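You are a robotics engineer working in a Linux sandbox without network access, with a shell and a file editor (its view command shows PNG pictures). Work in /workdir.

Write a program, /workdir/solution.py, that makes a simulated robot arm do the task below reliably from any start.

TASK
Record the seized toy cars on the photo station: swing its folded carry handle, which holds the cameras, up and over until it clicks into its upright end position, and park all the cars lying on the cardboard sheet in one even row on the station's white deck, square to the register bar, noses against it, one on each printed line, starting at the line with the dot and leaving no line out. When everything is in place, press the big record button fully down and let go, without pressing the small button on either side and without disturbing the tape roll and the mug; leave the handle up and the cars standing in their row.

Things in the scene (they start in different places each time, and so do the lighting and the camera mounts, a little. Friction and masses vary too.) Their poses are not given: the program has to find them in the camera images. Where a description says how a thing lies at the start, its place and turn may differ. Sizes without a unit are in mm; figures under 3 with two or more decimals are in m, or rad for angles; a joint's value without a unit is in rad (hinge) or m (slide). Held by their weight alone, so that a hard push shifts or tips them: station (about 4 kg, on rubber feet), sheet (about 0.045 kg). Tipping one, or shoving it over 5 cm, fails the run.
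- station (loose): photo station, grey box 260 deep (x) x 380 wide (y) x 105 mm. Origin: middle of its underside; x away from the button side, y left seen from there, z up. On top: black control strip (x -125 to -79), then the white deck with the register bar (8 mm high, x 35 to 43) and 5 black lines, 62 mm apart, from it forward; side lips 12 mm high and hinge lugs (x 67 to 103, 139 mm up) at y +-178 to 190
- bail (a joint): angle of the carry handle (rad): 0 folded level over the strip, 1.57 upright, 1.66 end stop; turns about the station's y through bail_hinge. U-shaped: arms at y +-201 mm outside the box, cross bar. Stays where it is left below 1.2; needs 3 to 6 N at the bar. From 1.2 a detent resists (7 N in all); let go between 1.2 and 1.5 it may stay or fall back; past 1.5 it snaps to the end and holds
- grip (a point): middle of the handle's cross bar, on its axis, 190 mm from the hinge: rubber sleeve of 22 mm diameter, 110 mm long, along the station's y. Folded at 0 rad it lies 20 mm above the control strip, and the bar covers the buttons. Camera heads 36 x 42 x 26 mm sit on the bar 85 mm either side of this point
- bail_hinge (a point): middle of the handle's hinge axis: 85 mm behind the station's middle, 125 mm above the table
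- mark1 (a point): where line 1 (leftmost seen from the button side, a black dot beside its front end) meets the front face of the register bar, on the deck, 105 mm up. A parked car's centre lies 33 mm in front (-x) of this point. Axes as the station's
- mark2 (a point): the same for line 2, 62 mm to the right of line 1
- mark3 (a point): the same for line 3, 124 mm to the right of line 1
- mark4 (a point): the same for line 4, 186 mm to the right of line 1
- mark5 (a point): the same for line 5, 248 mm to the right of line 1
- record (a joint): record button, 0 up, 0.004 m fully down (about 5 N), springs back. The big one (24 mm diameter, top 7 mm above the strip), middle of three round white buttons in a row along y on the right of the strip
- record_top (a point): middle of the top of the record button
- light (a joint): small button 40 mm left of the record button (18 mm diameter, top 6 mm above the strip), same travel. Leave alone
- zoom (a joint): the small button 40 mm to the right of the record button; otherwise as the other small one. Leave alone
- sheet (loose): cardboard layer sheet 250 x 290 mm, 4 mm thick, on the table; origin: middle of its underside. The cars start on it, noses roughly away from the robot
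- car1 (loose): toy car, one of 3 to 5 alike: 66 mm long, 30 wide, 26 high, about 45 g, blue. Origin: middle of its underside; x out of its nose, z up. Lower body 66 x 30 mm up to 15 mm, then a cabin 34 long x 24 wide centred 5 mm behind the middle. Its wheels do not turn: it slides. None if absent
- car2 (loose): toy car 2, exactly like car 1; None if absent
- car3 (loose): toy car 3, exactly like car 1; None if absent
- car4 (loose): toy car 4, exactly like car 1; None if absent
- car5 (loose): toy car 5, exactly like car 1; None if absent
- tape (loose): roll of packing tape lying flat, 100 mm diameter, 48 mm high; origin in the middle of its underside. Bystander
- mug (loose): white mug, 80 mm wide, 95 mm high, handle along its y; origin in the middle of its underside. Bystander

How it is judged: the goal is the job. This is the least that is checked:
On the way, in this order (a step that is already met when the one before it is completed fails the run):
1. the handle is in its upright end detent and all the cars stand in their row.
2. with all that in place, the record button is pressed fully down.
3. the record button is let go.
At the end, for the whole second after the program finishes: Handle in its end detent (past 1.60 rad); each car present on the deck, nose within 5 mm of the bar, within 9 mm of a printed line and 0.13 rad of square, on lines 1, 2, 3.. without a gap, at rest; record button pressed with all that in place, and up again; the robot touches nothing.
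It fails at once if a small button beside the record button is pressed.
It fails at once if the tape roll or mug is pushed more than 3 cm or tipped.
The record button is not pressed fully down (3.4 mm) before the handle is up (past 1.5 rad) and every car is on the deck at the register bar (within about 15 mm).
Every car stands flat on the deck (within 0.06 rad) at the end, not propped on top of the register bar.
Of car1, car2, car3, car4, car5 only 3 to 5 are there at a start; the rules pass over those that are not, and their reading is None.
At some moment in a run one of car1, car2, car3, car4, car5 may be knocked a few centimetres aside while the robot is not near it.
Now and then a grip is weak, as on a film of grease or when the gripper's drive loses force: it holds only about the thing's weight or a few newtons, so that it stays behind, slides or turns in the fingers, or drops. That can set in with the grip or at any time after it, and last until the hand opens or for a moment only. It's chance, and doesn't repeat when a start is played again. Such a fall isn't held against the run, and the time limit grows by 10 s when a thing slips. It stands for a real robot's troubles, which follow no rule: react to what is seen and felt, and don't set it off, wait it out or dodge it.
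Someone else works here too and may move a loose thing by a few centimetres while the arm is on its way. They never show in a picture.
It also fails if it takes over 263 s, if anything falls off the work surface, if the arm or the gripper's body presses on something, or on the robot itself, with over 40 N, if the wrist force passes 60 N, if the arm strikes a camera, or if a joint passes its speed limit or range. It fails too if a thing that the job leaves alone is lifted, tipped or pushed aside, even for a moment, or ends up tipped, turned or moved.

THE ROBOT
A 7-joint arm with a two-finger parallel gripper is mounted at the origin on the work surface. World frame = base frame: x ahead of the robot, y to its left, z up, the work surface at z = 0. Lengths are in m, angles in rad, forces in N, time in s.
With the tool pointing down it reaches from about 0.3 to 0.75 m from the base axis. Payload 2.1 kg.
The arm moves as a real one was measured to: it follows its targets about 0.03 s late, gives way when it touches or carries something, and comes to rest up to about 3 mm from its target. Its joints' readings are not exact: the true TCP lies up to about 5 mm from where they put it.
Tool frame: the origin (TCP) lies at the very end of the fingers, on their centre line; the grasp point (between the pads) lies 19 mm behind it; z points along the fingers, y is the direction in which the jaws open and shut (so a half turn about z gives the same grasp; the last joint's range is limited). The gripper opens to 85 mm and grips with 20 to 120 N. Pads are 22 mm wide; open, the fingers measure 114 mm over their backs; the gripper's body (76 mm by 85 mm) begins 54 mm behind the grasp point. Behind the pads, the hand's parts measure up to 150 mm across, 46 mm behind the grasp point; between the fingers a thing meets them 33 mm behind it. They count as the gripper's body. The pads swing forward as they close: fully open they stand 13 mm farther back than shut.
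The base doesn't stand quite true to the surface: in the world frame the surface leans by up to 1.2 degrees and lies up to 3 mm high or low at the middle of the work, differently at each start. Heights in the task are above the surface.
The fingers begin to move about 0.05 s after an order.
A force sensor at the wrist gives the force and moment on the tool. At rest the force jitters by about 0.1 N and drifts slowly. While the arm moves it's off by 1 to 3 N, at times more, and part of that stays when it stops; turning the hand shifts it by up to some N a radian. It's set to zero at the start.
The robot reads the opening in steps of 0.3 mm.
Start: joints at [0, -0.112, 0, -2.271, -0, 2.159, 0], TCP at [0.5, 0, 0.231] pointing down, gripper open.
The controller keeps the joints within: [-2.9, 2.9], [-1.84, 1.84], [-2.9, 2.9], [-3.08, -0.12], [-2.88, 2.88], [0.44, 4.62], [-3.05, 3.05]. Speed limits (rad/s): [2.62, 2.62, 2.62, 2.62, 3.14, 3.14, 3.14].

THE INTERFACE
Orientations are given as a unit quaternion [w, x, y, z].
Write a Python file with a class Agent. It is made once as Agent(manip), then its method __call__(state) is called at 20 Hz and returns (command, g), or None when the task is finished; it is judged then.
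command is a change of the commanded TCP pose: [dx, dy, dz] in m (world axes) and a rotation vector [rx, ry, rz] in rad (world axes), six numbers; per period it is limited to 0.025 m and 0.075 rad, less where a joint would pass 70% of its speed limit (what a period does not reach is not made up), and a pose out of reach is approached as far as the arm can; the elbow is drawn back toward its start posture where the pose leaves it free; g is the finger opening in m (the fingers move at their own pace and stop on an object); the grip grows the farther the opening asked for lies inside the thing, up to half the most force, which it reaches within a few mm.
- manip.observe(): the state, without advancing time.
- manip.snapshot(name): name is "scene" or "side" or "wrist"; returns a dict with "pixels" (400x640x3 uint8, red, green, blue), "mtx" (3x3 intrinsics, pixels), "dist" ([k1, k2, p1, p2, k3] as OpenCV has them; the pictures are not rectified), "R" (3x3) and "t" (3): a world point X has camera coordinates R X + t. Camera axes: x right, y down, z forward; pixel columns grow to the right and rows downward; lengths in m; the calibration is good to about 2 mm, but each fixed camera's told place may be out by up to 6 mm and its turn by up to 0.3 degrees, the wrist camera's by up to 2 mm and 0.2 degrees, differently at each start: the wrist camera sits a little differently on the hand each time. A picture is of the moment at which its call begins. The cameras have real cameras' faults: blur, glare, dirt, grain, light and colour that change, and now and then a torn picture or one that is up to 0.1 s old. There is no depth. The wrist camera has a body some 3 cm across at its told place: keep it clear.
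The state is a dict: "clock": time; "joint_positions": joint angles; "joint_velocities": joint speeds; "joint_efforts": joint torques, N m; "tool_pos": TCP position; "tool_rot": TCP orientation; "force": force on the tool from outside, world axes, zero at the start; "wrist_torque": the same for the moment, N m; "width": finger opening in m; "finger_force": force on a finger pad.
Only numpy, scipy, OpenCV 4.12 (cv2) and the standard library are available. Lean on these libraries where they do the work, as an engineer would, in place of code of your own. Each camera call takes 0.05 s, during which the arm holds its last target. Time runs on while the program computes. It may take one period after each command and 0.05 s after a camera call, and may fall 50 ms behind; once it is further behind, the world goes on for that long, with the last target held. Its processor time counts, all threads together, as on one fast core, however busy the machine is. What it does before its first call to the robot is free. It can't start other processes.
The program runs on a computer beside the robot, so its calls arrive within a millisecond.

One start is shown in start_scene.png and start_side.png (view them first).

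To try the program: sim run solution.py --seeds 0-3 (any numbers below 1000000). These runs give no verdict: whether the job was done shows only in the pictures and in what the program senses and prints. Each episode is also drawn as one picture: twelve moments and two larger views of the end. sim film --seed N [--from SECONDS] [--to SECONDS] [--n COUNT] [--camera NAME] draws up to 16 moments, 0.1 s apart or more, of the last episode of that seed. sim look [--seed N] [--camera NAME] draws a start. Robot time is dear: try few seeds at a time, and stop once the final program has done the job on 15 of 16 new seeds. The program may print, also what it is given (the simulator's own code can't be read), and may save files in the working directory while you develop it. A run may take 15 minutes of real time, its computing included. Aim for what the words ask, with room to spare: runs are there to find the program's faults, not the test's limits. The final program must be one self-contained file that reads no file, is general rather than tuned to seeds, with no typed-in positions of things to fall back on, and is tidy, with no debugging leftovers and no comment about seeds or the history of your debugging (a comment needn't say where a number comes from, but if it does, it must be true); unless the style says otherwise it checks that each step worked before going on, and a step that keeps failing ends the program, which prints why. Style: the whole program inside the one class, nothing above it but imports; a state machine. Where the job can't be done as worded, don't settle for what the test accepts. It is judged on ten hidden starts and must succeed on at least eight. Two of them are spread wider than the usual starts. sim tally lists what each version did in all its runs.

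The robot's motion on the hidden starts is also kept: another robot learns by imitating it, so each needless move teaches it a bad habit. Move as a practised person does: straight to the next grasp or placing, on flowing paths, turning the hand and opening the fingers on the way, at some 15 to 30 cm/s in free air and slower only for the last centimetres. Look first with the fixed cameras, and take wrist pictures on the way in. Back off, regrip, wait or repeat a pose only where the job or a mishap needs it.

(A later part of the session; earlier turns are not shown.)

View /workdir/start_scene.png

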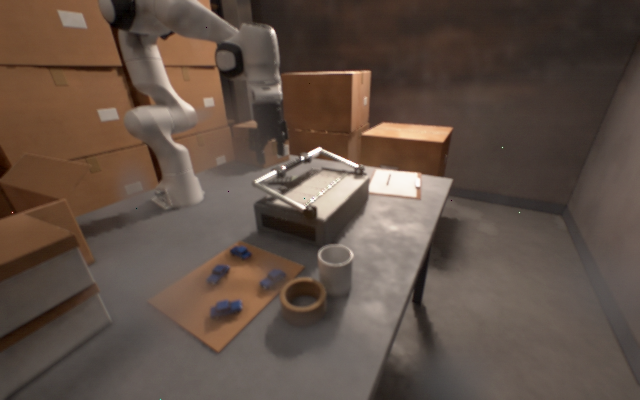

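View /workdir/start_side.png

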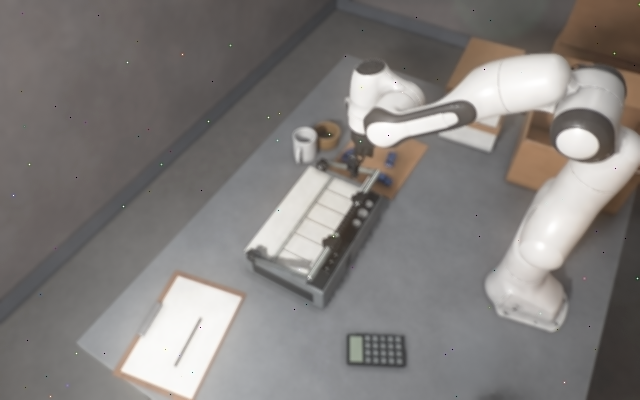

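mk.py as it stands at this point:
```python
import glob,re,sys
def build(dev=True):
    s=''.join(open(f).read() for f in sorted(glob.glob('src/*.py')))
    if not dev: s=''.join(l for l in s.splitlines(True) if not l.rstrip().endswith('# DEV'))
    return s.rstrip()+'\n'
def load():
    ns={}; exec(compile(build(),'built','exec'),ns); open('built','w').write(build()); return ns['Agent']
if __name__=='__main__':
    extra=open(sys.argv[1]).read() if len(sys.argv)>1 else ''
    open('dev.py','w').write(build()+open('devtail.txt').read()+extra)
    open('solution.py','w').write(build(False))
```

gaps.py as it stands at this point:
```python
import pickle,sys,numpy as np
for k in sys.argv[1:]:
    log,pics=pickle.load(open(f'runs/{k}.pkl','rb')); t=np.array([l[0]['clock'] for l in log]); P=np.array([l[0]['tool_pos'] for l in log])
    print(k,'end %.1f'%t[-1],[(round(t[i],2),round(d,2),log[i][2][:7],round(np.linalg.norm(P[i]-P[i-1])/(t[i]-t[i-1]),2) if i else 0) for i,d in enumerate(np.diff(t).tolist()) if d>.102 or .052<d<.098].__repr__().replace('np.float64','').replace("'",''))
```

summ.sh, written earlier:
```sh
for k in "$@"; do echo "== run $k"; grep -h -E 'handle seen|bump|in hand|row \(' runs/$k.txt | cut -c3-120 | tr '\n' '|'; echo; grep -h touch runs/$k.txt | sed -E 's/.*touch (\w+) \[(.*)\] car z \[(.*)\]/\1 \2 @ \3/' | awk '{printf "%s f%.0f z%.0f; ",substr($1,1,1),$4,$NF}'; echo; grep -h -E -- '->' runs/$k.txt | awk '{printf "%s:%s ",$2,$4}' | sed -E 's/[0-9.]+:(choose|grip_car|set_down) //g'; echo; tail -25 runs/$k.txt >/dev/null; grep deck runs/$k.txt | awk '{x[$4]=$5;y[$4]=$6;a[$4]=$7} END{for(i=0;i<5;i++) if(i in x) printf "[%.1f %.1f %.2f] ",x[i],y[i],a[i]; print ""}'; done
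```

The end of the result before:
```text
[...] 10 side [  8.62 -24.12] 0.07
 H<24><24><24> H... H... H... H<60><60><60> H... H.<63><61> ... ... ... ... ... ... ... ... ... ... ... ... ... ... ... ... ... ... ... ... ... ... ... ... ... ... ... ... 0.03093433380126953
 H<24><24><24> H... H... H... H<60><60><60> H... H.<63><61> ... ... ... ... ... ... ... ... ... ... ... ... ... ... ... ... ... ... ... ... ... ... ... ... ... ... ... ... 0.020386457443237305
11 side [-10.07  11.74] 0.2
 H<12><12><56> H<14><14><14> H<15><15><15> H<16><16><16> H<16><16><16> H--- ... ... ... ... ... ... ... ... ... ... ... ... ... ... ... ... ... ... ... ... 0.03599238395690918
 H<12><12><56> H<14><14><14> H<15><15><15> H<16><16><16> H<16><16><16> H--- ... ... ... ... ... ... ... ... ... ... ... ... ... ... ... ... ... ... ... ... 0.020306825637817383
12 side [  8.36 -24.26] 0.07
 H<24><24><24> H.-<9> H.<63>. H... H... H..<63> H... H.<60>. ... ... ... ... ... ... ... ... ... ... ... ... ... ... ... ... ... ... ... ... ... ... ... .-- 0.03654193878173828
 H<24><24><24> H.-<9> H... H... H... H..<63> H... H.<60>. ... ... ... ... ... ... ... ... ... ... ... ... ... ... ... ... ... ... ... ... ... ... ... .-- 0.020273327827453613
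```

```bash
cd /workdir && cat > inj2.txt <<'E'

    _grip_car, _command = grip_car, command
    def grip_car(self):
        out = yield from self._grip_car()
        if self.held is not None and self.held['roll'] == 0 and self.held['grasps'] == 1:
            n = self.__dict__['ngrip'] = self.__dict__.get('ngrip', 0) + 1
            if n <= 2:
                start = self.aim.copy(); T = self.tool_frame(self.aim)
                up = self.frame((0, 0, 0.05 if n == 1 else 0.12)) @ T
                sign = min((1, -1), key=lambda s: (up @ self.frame(rotvec=(s * 1.0, 0, 0)))[:2, 2] @ -T[:2, 3])
                yield from self.glide(self.hand_pose(up), 14)
                yield from self.glide(self.hand_pose(up @ self.frame(rotvec=(sign * 0.95, 0, 0))), 36)
                yield from self.release(0.07)
                yield from self.glide(self.aim, 8)
                yield from self.glide(self.hand_pose(self.frame((0, 0, 0.1)) @ T), 36)
                self.note('INJECT tipped')
                return 'find_dropped'
        return out
    def command(self, pose, free=True, periods=1):
        if self.state == 'swing_handle' and not self.failures:
            n = self.__dict__['nswing'] = self.__dict__.get('nswing', 0) + 1
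            if n == 9: self.opening = 0.035
            if n == 14: self.opening = 0.0205
        return self._command(pose, free, periods)
E
python3 mk.py inj2.txt; sim run dev.py --seeds 8-9; bash summ.sh 15 16; python3 gaps.py 15 16
```

```text
seed 8: ran (49.2 s, 0.55 s of it while the program computed)
  peaks (forces smoothed over 0.04 s; joint_speed as a share of its limit): {'wrist_N': 21.23, 'joint_speed': 0.75}; upsets: ['station was moved 16 mm at 3.1 s', 'car3 knocked at 17.1 s']
  printed:
    5.8 s: the handle did not reach its detent; trying again.
    14.7 s: a car slipped out of the fingers; trying again.
    21.6 s: a car slipped out of the fingers; trying again.
    Done at 47.8 s: handle up, 3 cars in their row, record pressed.
    run 15
seed 9: ran (64.89 s, 0.94 s of it while the program computed)
  peaks (forces smoothed over 0.04 s; joint_speed as a share of its limit): {'wrist_N': 25.57, 'joint_speed': 0.72}; upsets: ['station was moved 22 mm at 2.8 s', 'car4 knocked at 37.9 s']
  printed:
    3.7 s: the way to the handle ended bumped; trying again.
    16.4 s: a car slipped out of the fingers; trying again.
    22.9 s: a car slipped out of the fingers; trying again.
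    42.7 s: the way with a car ended changed; trying again.
    45.9 s: the car is not as it was; trying again.
    51.2 s: the car is not as it was; trying again.
    59.6 s: the row is not in order; trying again.
    Done at 63.4 s: handle up, 2 cars in their row, record pressed.
    run 16
seed 8 drawn, picture: /workdir/pics/film_30_8.png
seed 9 drawn, picture: /workdir/pics/film_30_9.png
2 run
== run 15
0.00 handle seen at 0.270 1.693|5.23 handle seen at 1.350 0.845|5.83 handle seen at 1.640 1.014|23.63 in hand -0.500|25.48 in hand -1.000|25.98 in hand -1.000|26.18 in hand -0.500|26.38 in hand 0.000|30.63 bump [-1.  -0.4  7.4] 0.005|31.48 in hand -0.500|32.38 in hand -2.000|32.83 in hand -2.000|33.03 in hand -2.000|33.23 in hand -2.500|40.93 in hand 4.000|42.13 in hand 3.000|42.53 in hand 4.500|42.73 in hand 4.000|42.93 in hand 4.000|46.53 row () [0.07  0.116 0.169]|47.78 row () [0.062 0.109 0.158]|
T f3 z107; T f3 z99; T f5 z101; 
0.00:reach_handle 3.08:grip_handle 3.48:swing_handle 5.83:survey 5.83:reach_car 14.43:find_dropped 14.68:reach_car 21.33:find_dropped 21.58:reach_car 23.08:carry 27.43:reach_car 30.93:carry 36.78:reach_car 40.38:carry 44.18:inspect 45.03:press 47.78:finish 47.78:None 
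[1.1 1.4 0.03] [1.6 2.8 0.02] [-0.6 1.9 -0.02] 
== run 16
0.00 handle seen at 0.120 1.991|3.16 bump [-7.6 -2.7 18.1] 0.008|7.21 handle seen at 1.580 1.157|24.96 in hand 0.500|26.36 in hand 0.500|26.76 in hand 0.500|26.96 in hand 0.500|27.16 in hand 1.000|32.86 in hand 0.000|34.41 in hand -0.500|34.81 in hand -0.500|35.06 in hand 0.000|35.31 in hand 0.000|40.46 in hand 0.500|41.91 in hand -0.500|42.31 in hand -0.500|42.51 in hand 0.000|42.71 in hand -14.500|43.26 in hand -0.500|43.46 in hand -0.500|43.66 in hand 0.000|55.36 in hand 0.500|56.76 in hand -0.500|57.26 in hand -0.500|57.46 in hand -0.500|57.66 in hand 0.000|62.26 row () [0.175 0.119]|63.41 row () [0.167 0.123]|
T f4 z106; T f12 z104; T f4 z107; T f8 z105; T f3 z106; 
0.00:reach_handle 3.66:reach_handle 4.81:grip_handle 5.21:swing_handle 7.21:reach_car 16.16:find_dropped 16.41:reach_car 22.61:find_dropped 22.86:reach_car 24.41:carry 28.36:reach_car 32.31:carry 36.56:reach_car 39.91:carry 42.71:carry 44.86:reach_car 45.86:reach_car 48.16:carry 50.16:reach_car 51.16:reach_car 54.81:carry 58.81:inspect 59.61:view_car 60.11:inspect 60.66:press 63.41:finish 63.41:None 
[-2.3 3.4 -0.09] [-1.4 -0.9 0.03] [-1.4 1.7 0.01] [-1.1 0.8 0.03] 
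15 end 47.8 [((0.0), 0.78, survey, 0), ((5.23), 0.15, swing_h, (0.02)), ((5.83), 0.2, swing_h, (0.06)), ((21.98), 0.15, reach_c, (0.14)), ((44.18), 0.15, set_dow, (0.03))]
16 end 63.4 [((0.0), 1.01, survey, 0), ((7.21), 0.15, swing_h, (0.1)), ((23.26), 0.15, reach_c, (0.15)), ((34.91), 0.15, carry, (0.29)), ((35.16), 0.15, carry, (0.16)), ((53.86), 0.15, reach_c, (0.25)), ((58.81), 0.15, set_dow, (0.04)), ((59.61), 0.15, inspect, (0.23)), ((60.11), 0.15, view_ca, (0.31)), ((60.96), 0.15, press, (0.3)), ((61.41), 0.15, press, (0.25))]
```

View /workdir/pics/film_30_9.png

```bash
cd /workdir && awk '$2>36' runs/16.txt | grep -v -E 'slide|in hand|press \[' | cut -c1-250; python3 viz.py 16 42.6 43.5 45.3 50.7 57.2 57.6 59.5 60.0 60.55
```

View /workdir/pics/z.png

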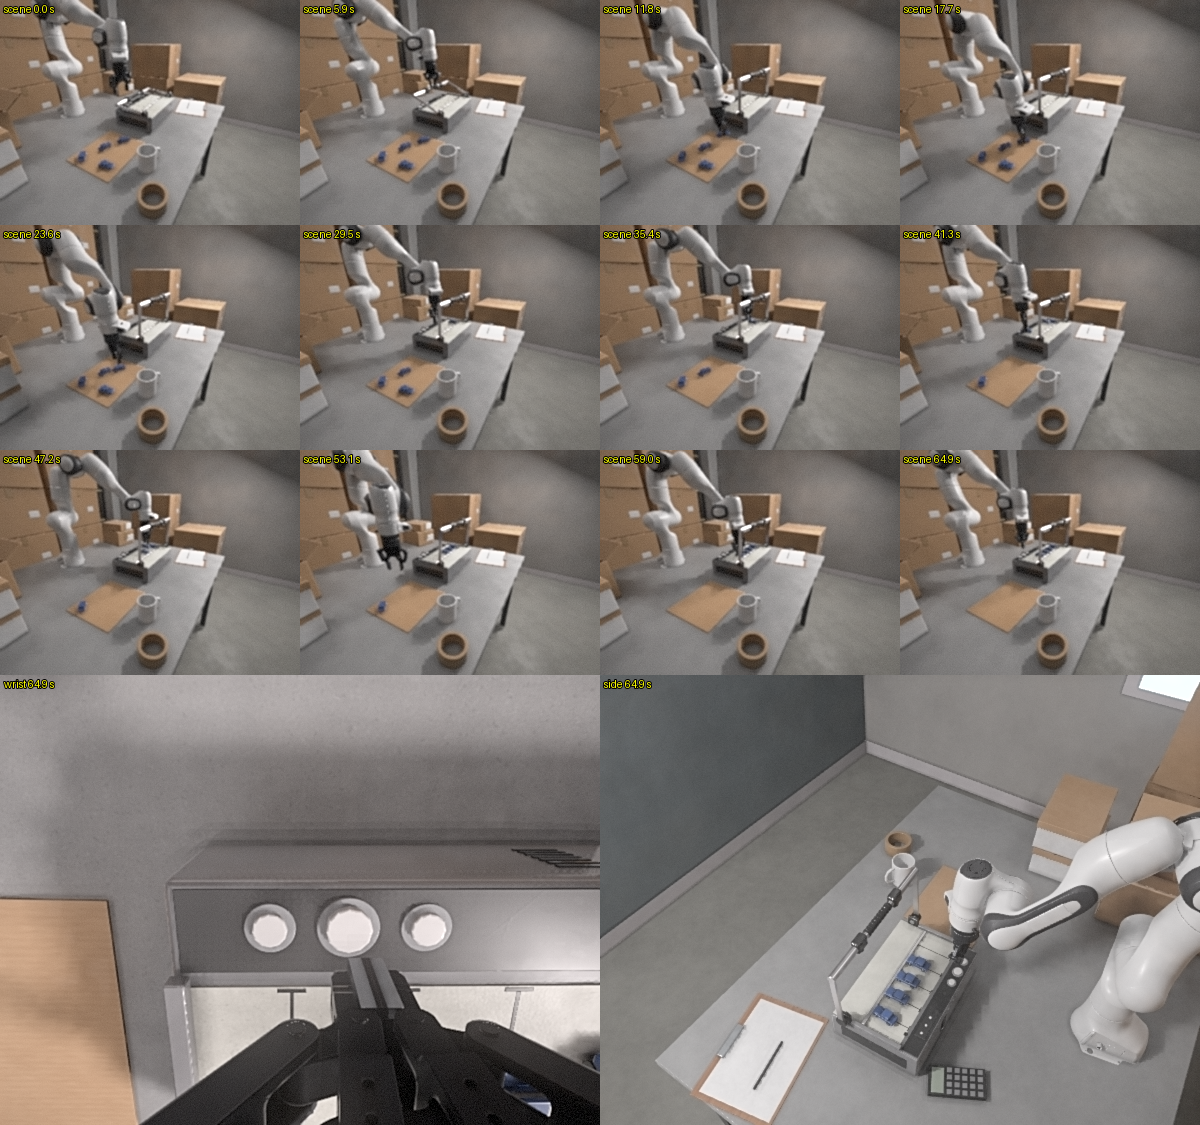

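```text
1 36.21 touch True [-3.4 -2.1 11.8] car z [ -0.2  60.7 104.1]
1 36.56 -> choose
1 36.56 -> reach_car
1 36.56 plan (0 0) slack 1.525 len 0.640 rooms [ 3.2 14.6] goal [ 0.519 -0.187  0.015  0.099 -0.014  1.427]
2 37.16 deck 1 -0.186 1.349 0.019 range 0.225 share 0.892
2 37.16 look ([493.7 226.7   1.9] 0.070 True 1.660) () 3
2 38.31 look None () 3
2 38.71 look None ((T [ 518.8 -187.7   25.7] 1.442 0 0.978 1.215 S None)) 3
2 38.91 look None ((T [ 518.  -186.6   23.8] 1.437 0 1.000 1.215 S None)) 3
2 39.11 look None ((T [ 517.5 -186.    23.4] 1.435 0 0.953 1.215 S None)) 3
1 39.66 -> grip_car
1 39.91 grip 27.730 60.240 [-0.608  1.108  0.337] q7 -2.001 err [ 2.5 -0.5  3.3 -0.1 10.3  3.1] ground 10.380
1 39.91 -> carry
1 39.91 plan (0 0) slack 2.000 len 0.710 rooms [3.4 4.4] goal [ 0.482  0.35   0.118  0.016 -0.092  0.07 ]
2 40.46 look None () 2
2 41.91 look ([495.3 227.1   0.8] 0.046 True 1.660) () 2
2 42.31 look ([495.  227.8   2.2] 0.046 True 1.660) () 2
2 42.51 look ([494.4 228.1   1.9] 0.045 True 1.660) () 2
2 42.71 deck 0 -43.732 -23.538 -0.181 range 0.199 share 0.974
2 42.71 look ([493.9 227.8   1.6] 0.060 True 1.660) () 2
1 42.71 -> carry
1 42.71 plan (0.020 0) slack 2.000 len 0.236 rooms [11.9  4.4] goal [ 0.491  0.228  0.117  0.015 -0.099  0.059]
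2 43.26 look ([493.4 227.    1. ] 0.067 True 1.660) () 2
2 43.46 deck 0 -40.255 -22.492 -0.138 range 0.260 share 0.667
2 43.46 look ([492.  227.4   2.6] 0.081 True 1.660) (( [446.1 325.6 120.8] -0.057 0 0.667 0.881 S None)) 2
2 43.66 look ([494.2 227.4   2.2] 0.065 True 1.660) () 2
1 44.26 -> set_down
1 44.51 touch True [-1.2 -0.6  4.1] car z [ -0.9  -0.7 106.6]
1 44.86 -> choose
1 44.86 -> reach_car
1 44.86 plan (0 0) slack 4.158 len 0.226 rooms [3.3 7.4] goal [ 0.445  0.326  0.111 -0.006 -0.1   -0.057]
2 45.46 deck 2 0.679 0.869 0.000 range 0.230 share 0.951
2 45.46 look ([493.1 227.3   2.2] 0.053 True 1.660) () 3
2 45.66 look ([494.2 227.    2.2] 0.051 True 1.660) () 3
2 45.86 deck 0 -42.795 -23.449 -0.172 range 0.212 share 0.884
2 45.86 deck 0 -0.889 3.041 -0.110 range 0.238 share 0.955
2 45.86 look ([494.2 227.9   2.7] 0.064 True 1.660) ((T [446.9 325.7 120.5] -0.108 0 0.884 1.658 S None) ( [487.1 354.8 120.6] -0.046 0 0.955 0.729 - None)) 4
1 45.86 -> choose
1 45.86 -> reach_car
1 45.86 plan (0 0) slack 2.000 len 0.027 rooms [18.4  4.1] goal [0.442 0.326 0.123 0.    0.    1.462]
2 46.06 deck 0 -42.734 -22.980 -0.168 range 0.186 share 0.860
2 46.06 look ([494.  228.3   2.4] 0.066 True 1.660) ((T [446.8 326.3 120.6] -0.102 0 0.860 1.658 S None)) 4
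1 47.91 -> grip_car
1 48.16 grip 31.860 62.194 [-0.714  1.856  0.106] q7 -0.813 err [ 2.7 -1.   2.1 -3.7  8.5  0.7] ground 107.578
1 48.16 -> carry
1 48.16 plan (0 0) slack 2.807 len 0.162 rooms [-1.2  4.4] goal [ 0.483  0.289  0.129 -0.003  0.009  1.637]
2 48.36 deck 2 -0.969 0.445 -0.000 range 0.154 share 0.853
2 48.36 look ([491.5 227.5   1.3] 0.066 True 1.660) () 3
2 48.56 deck 2 -0.768 0.305 0.010 range 0.175 share 0.932
2 48.56 look ([491.8 227.5   1.6] 0.070 True 1.660) () 3
2 48.76 deck 2 -1.101 0.521 0.002 range 0.212 share 0.891
2 48.76 look ([493.1 227.1   1.3] 0.080 True 1.660) () 3
2 48.96 look None () 3
1 49.51 -> set_down
1 49.81 touch True [-1.3 -0.9  8. ] car z [ -0.8  60.8 105.2]
1 50.16 -> choose
1 50.16 -> reach_car
1 50.16 plan (0 0) slack 2.000 len 0.180 rooms [-8.9  8.3] goal [ 0.486  0.355  0.111 -0.005 -0.1   -0.046]
2 50.56 look None () 4
2 50.76 look None () 4
2 50.96 deck 0 -1.678 2.426 -0.060 range 0.243 share 0.950
2 50.96 deck 2 -0.577 1.173 0.008 range 0.197 share 0.935
2 50.96 deck 1 -0.563 -1.316 0.027 range 0.211 share 0.947
2 50.96 look ([491.6 227.4   1.2] 0.055 True 1.660) ((T [484.8 353.7 119.1] -0.004 0 0.950 1.604 S None)) 4
2 51.16 deck 0 -1.487 2.464 -0.064 range 0.247 share 0.941
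2 51.16 deck 2 -0.946 1.109 0.007 range 0.207 share 0.955
2 51.16 deck 1 -0.777 -1.485 0.023 range 0.218 share 0.947
2 51.16 look ([491.9 227.7   1.1] 0.057 True 1.660) () 4
1 51.16 -> choose
1 51.16 -> reach_car
1 51.16 plan (0 0) slack 2.000 len 0.739 rooms [27.1  9.8] goal [ 0.489 -0.295  0.011  0.07   0.072  2.368]
2 51.66 look None () 4
2 53.16 look None ((T [ 484.9 -294.2   21.3] 2.369 0 1.000 1.417 S None)) 4
2 53.56 look None ((T [ 486.3 -294.6   26.9] 2.352 0 0.977 1.417 S None)) 4
2 53.76 look None ((T [ 485.2 -293.7   24.9] 2.370 0 0.974 1.417 S None)) 4
2 54.01 look None ((T [ 484.1 -293.3   24.6] 2.373 0 0.977 1.417 S None)) 4
1 54.56 -> grip_car
1 54.81 grip 27.730 60.907 [-1.911  1.246  0.396] q7 -3.002 err [ 2.8 -0.7  2.5 -9.4  4.1  3.1] ground 11.586
1 54.81 -> carry
1 54.81 plan (0 0) slack 9.900 len 0.629 rooms [4.3 4.4] goal [ 0.49   0.166  0.116  0.013 -0.096  0.056]
2 55.36 look None () 3
2 56.76 look None () 3
2 57.26 look ([496.6 226.7   1.4] 0.039 False 1.660) () 3
2 57.46 look ([495.9 226.7   2. ] 0.038 True 1.660) () 3
2 57.66 look ([494.4 226.6   2.7] 0.061 True 1.660) () 3
1 58.21 -> set_down
1 58.46 touch True [0.173 0.104 2.63 ] car z [ -0.9 -62.7 106.3]
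1 58.81 -> choose
1 58.81 -> inspect
1 58.81 plan (0 0) slack 12.746 len 0.177 rooms [ 3.3 52.5] goal [ 0.489  0.183  0.245 -0.002  0.001  0.061]
2 59.61 deck 2 -1.743 0.711 -0.003 range 0.278 share 0.811
2 59.61 deck 3 -1.415 0.791 0.013 range 0.265 share 0.909
2 59.61 look ([494.6 227.2   4.1] 0.064 True 1.660) () 3
1 59.61 -> choose
1 59.61 -> view_car
1 59.61 plan (0 0) slack 37.386 len 0.155 rooms [59.4 53.1] goal [0.481 0.3   0.255 0.    0.    0.061]
2 59.91 deck 2 -1.283 1.418 0.020 range 0.311 share 0.946
2 59.91 deck 0 -2.936 2.817 -0.080 range 0.366 share 0.926
2 59.91 deck 3 -1.014 0.632 0.008 range 0.299 share 0.949
2 59.91 deck 1 -1.929 -1.630 0.024 range 0.332 share 0.926
2 59.91 look ([495.1 227.8   2.8] 0.063 True 1.660) ((T [491.8 288.1 120.8] 0.086 0 0.926 0.796 - None)) 4
2 60.11 deck 1 -1.808 -2.233 0.005 range 0.342 share 0.757
2 60.11 deck 2 -1.318 0.523 0.006 range 0.326 share 0.955
2 60.11 deck 0 -2.982 2.074 -0.095 range 0.370 share 0.889
2 60.11 deck 3 -1.051 0.143 -0.008 range 0.320 share 0.935
2 60.11 look ([494.6 228.8   2.2] 0.061 True 1.660) () 4
1 60.11 -> choose
1 60.11 -> inspect
1 60.11 plan (0 0) slack 36.844 len 0.115 rooms [71.  52.5] goal [0.49  0.185 0.244 0.001 0.002 0.061]
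2 60.66 deck 2 -1.351 1.744 0.012 range 0.295 share 0.978
2 60.66 deck 0 -2.309 3.432 -0.088 range 0.316 share 1.000
2 60.66 deck 3 -1.111 0.788 0.028 range 0.304 share 0.973
2 60.66 deck 1 -1.442 -0.898 0.028 range 0.299 share 0.977
2 60.66 look ([494.9 227.6   1.5] 0.063 True 1.660) () 4
1 60.66 -> press
1 60.66 plan (0 0) slack 4.393 len 0.263 rooms [62.  -2.5] goal [0.396 0.126 0.117 0.    0.004 0.063]
2 61.11 look ([494.4 227.8   3. ] 0.064 True 1.660) () 4
2 61.31 look ([494.3 228.1   3.4] 0.067 True 1.660) () 2
2 61.56 look ([494.4 227.3   5.3] 0.063 True 1.660) () 2
2 61.76 look ([494.  227.1   4.2] 0.063 True 1.660) () 2
1 62.26 row () [0.175 0.119]
1 63.41 row () [0.167 0.123]
1 63.41 -> finish
1 63.41 -> None
```

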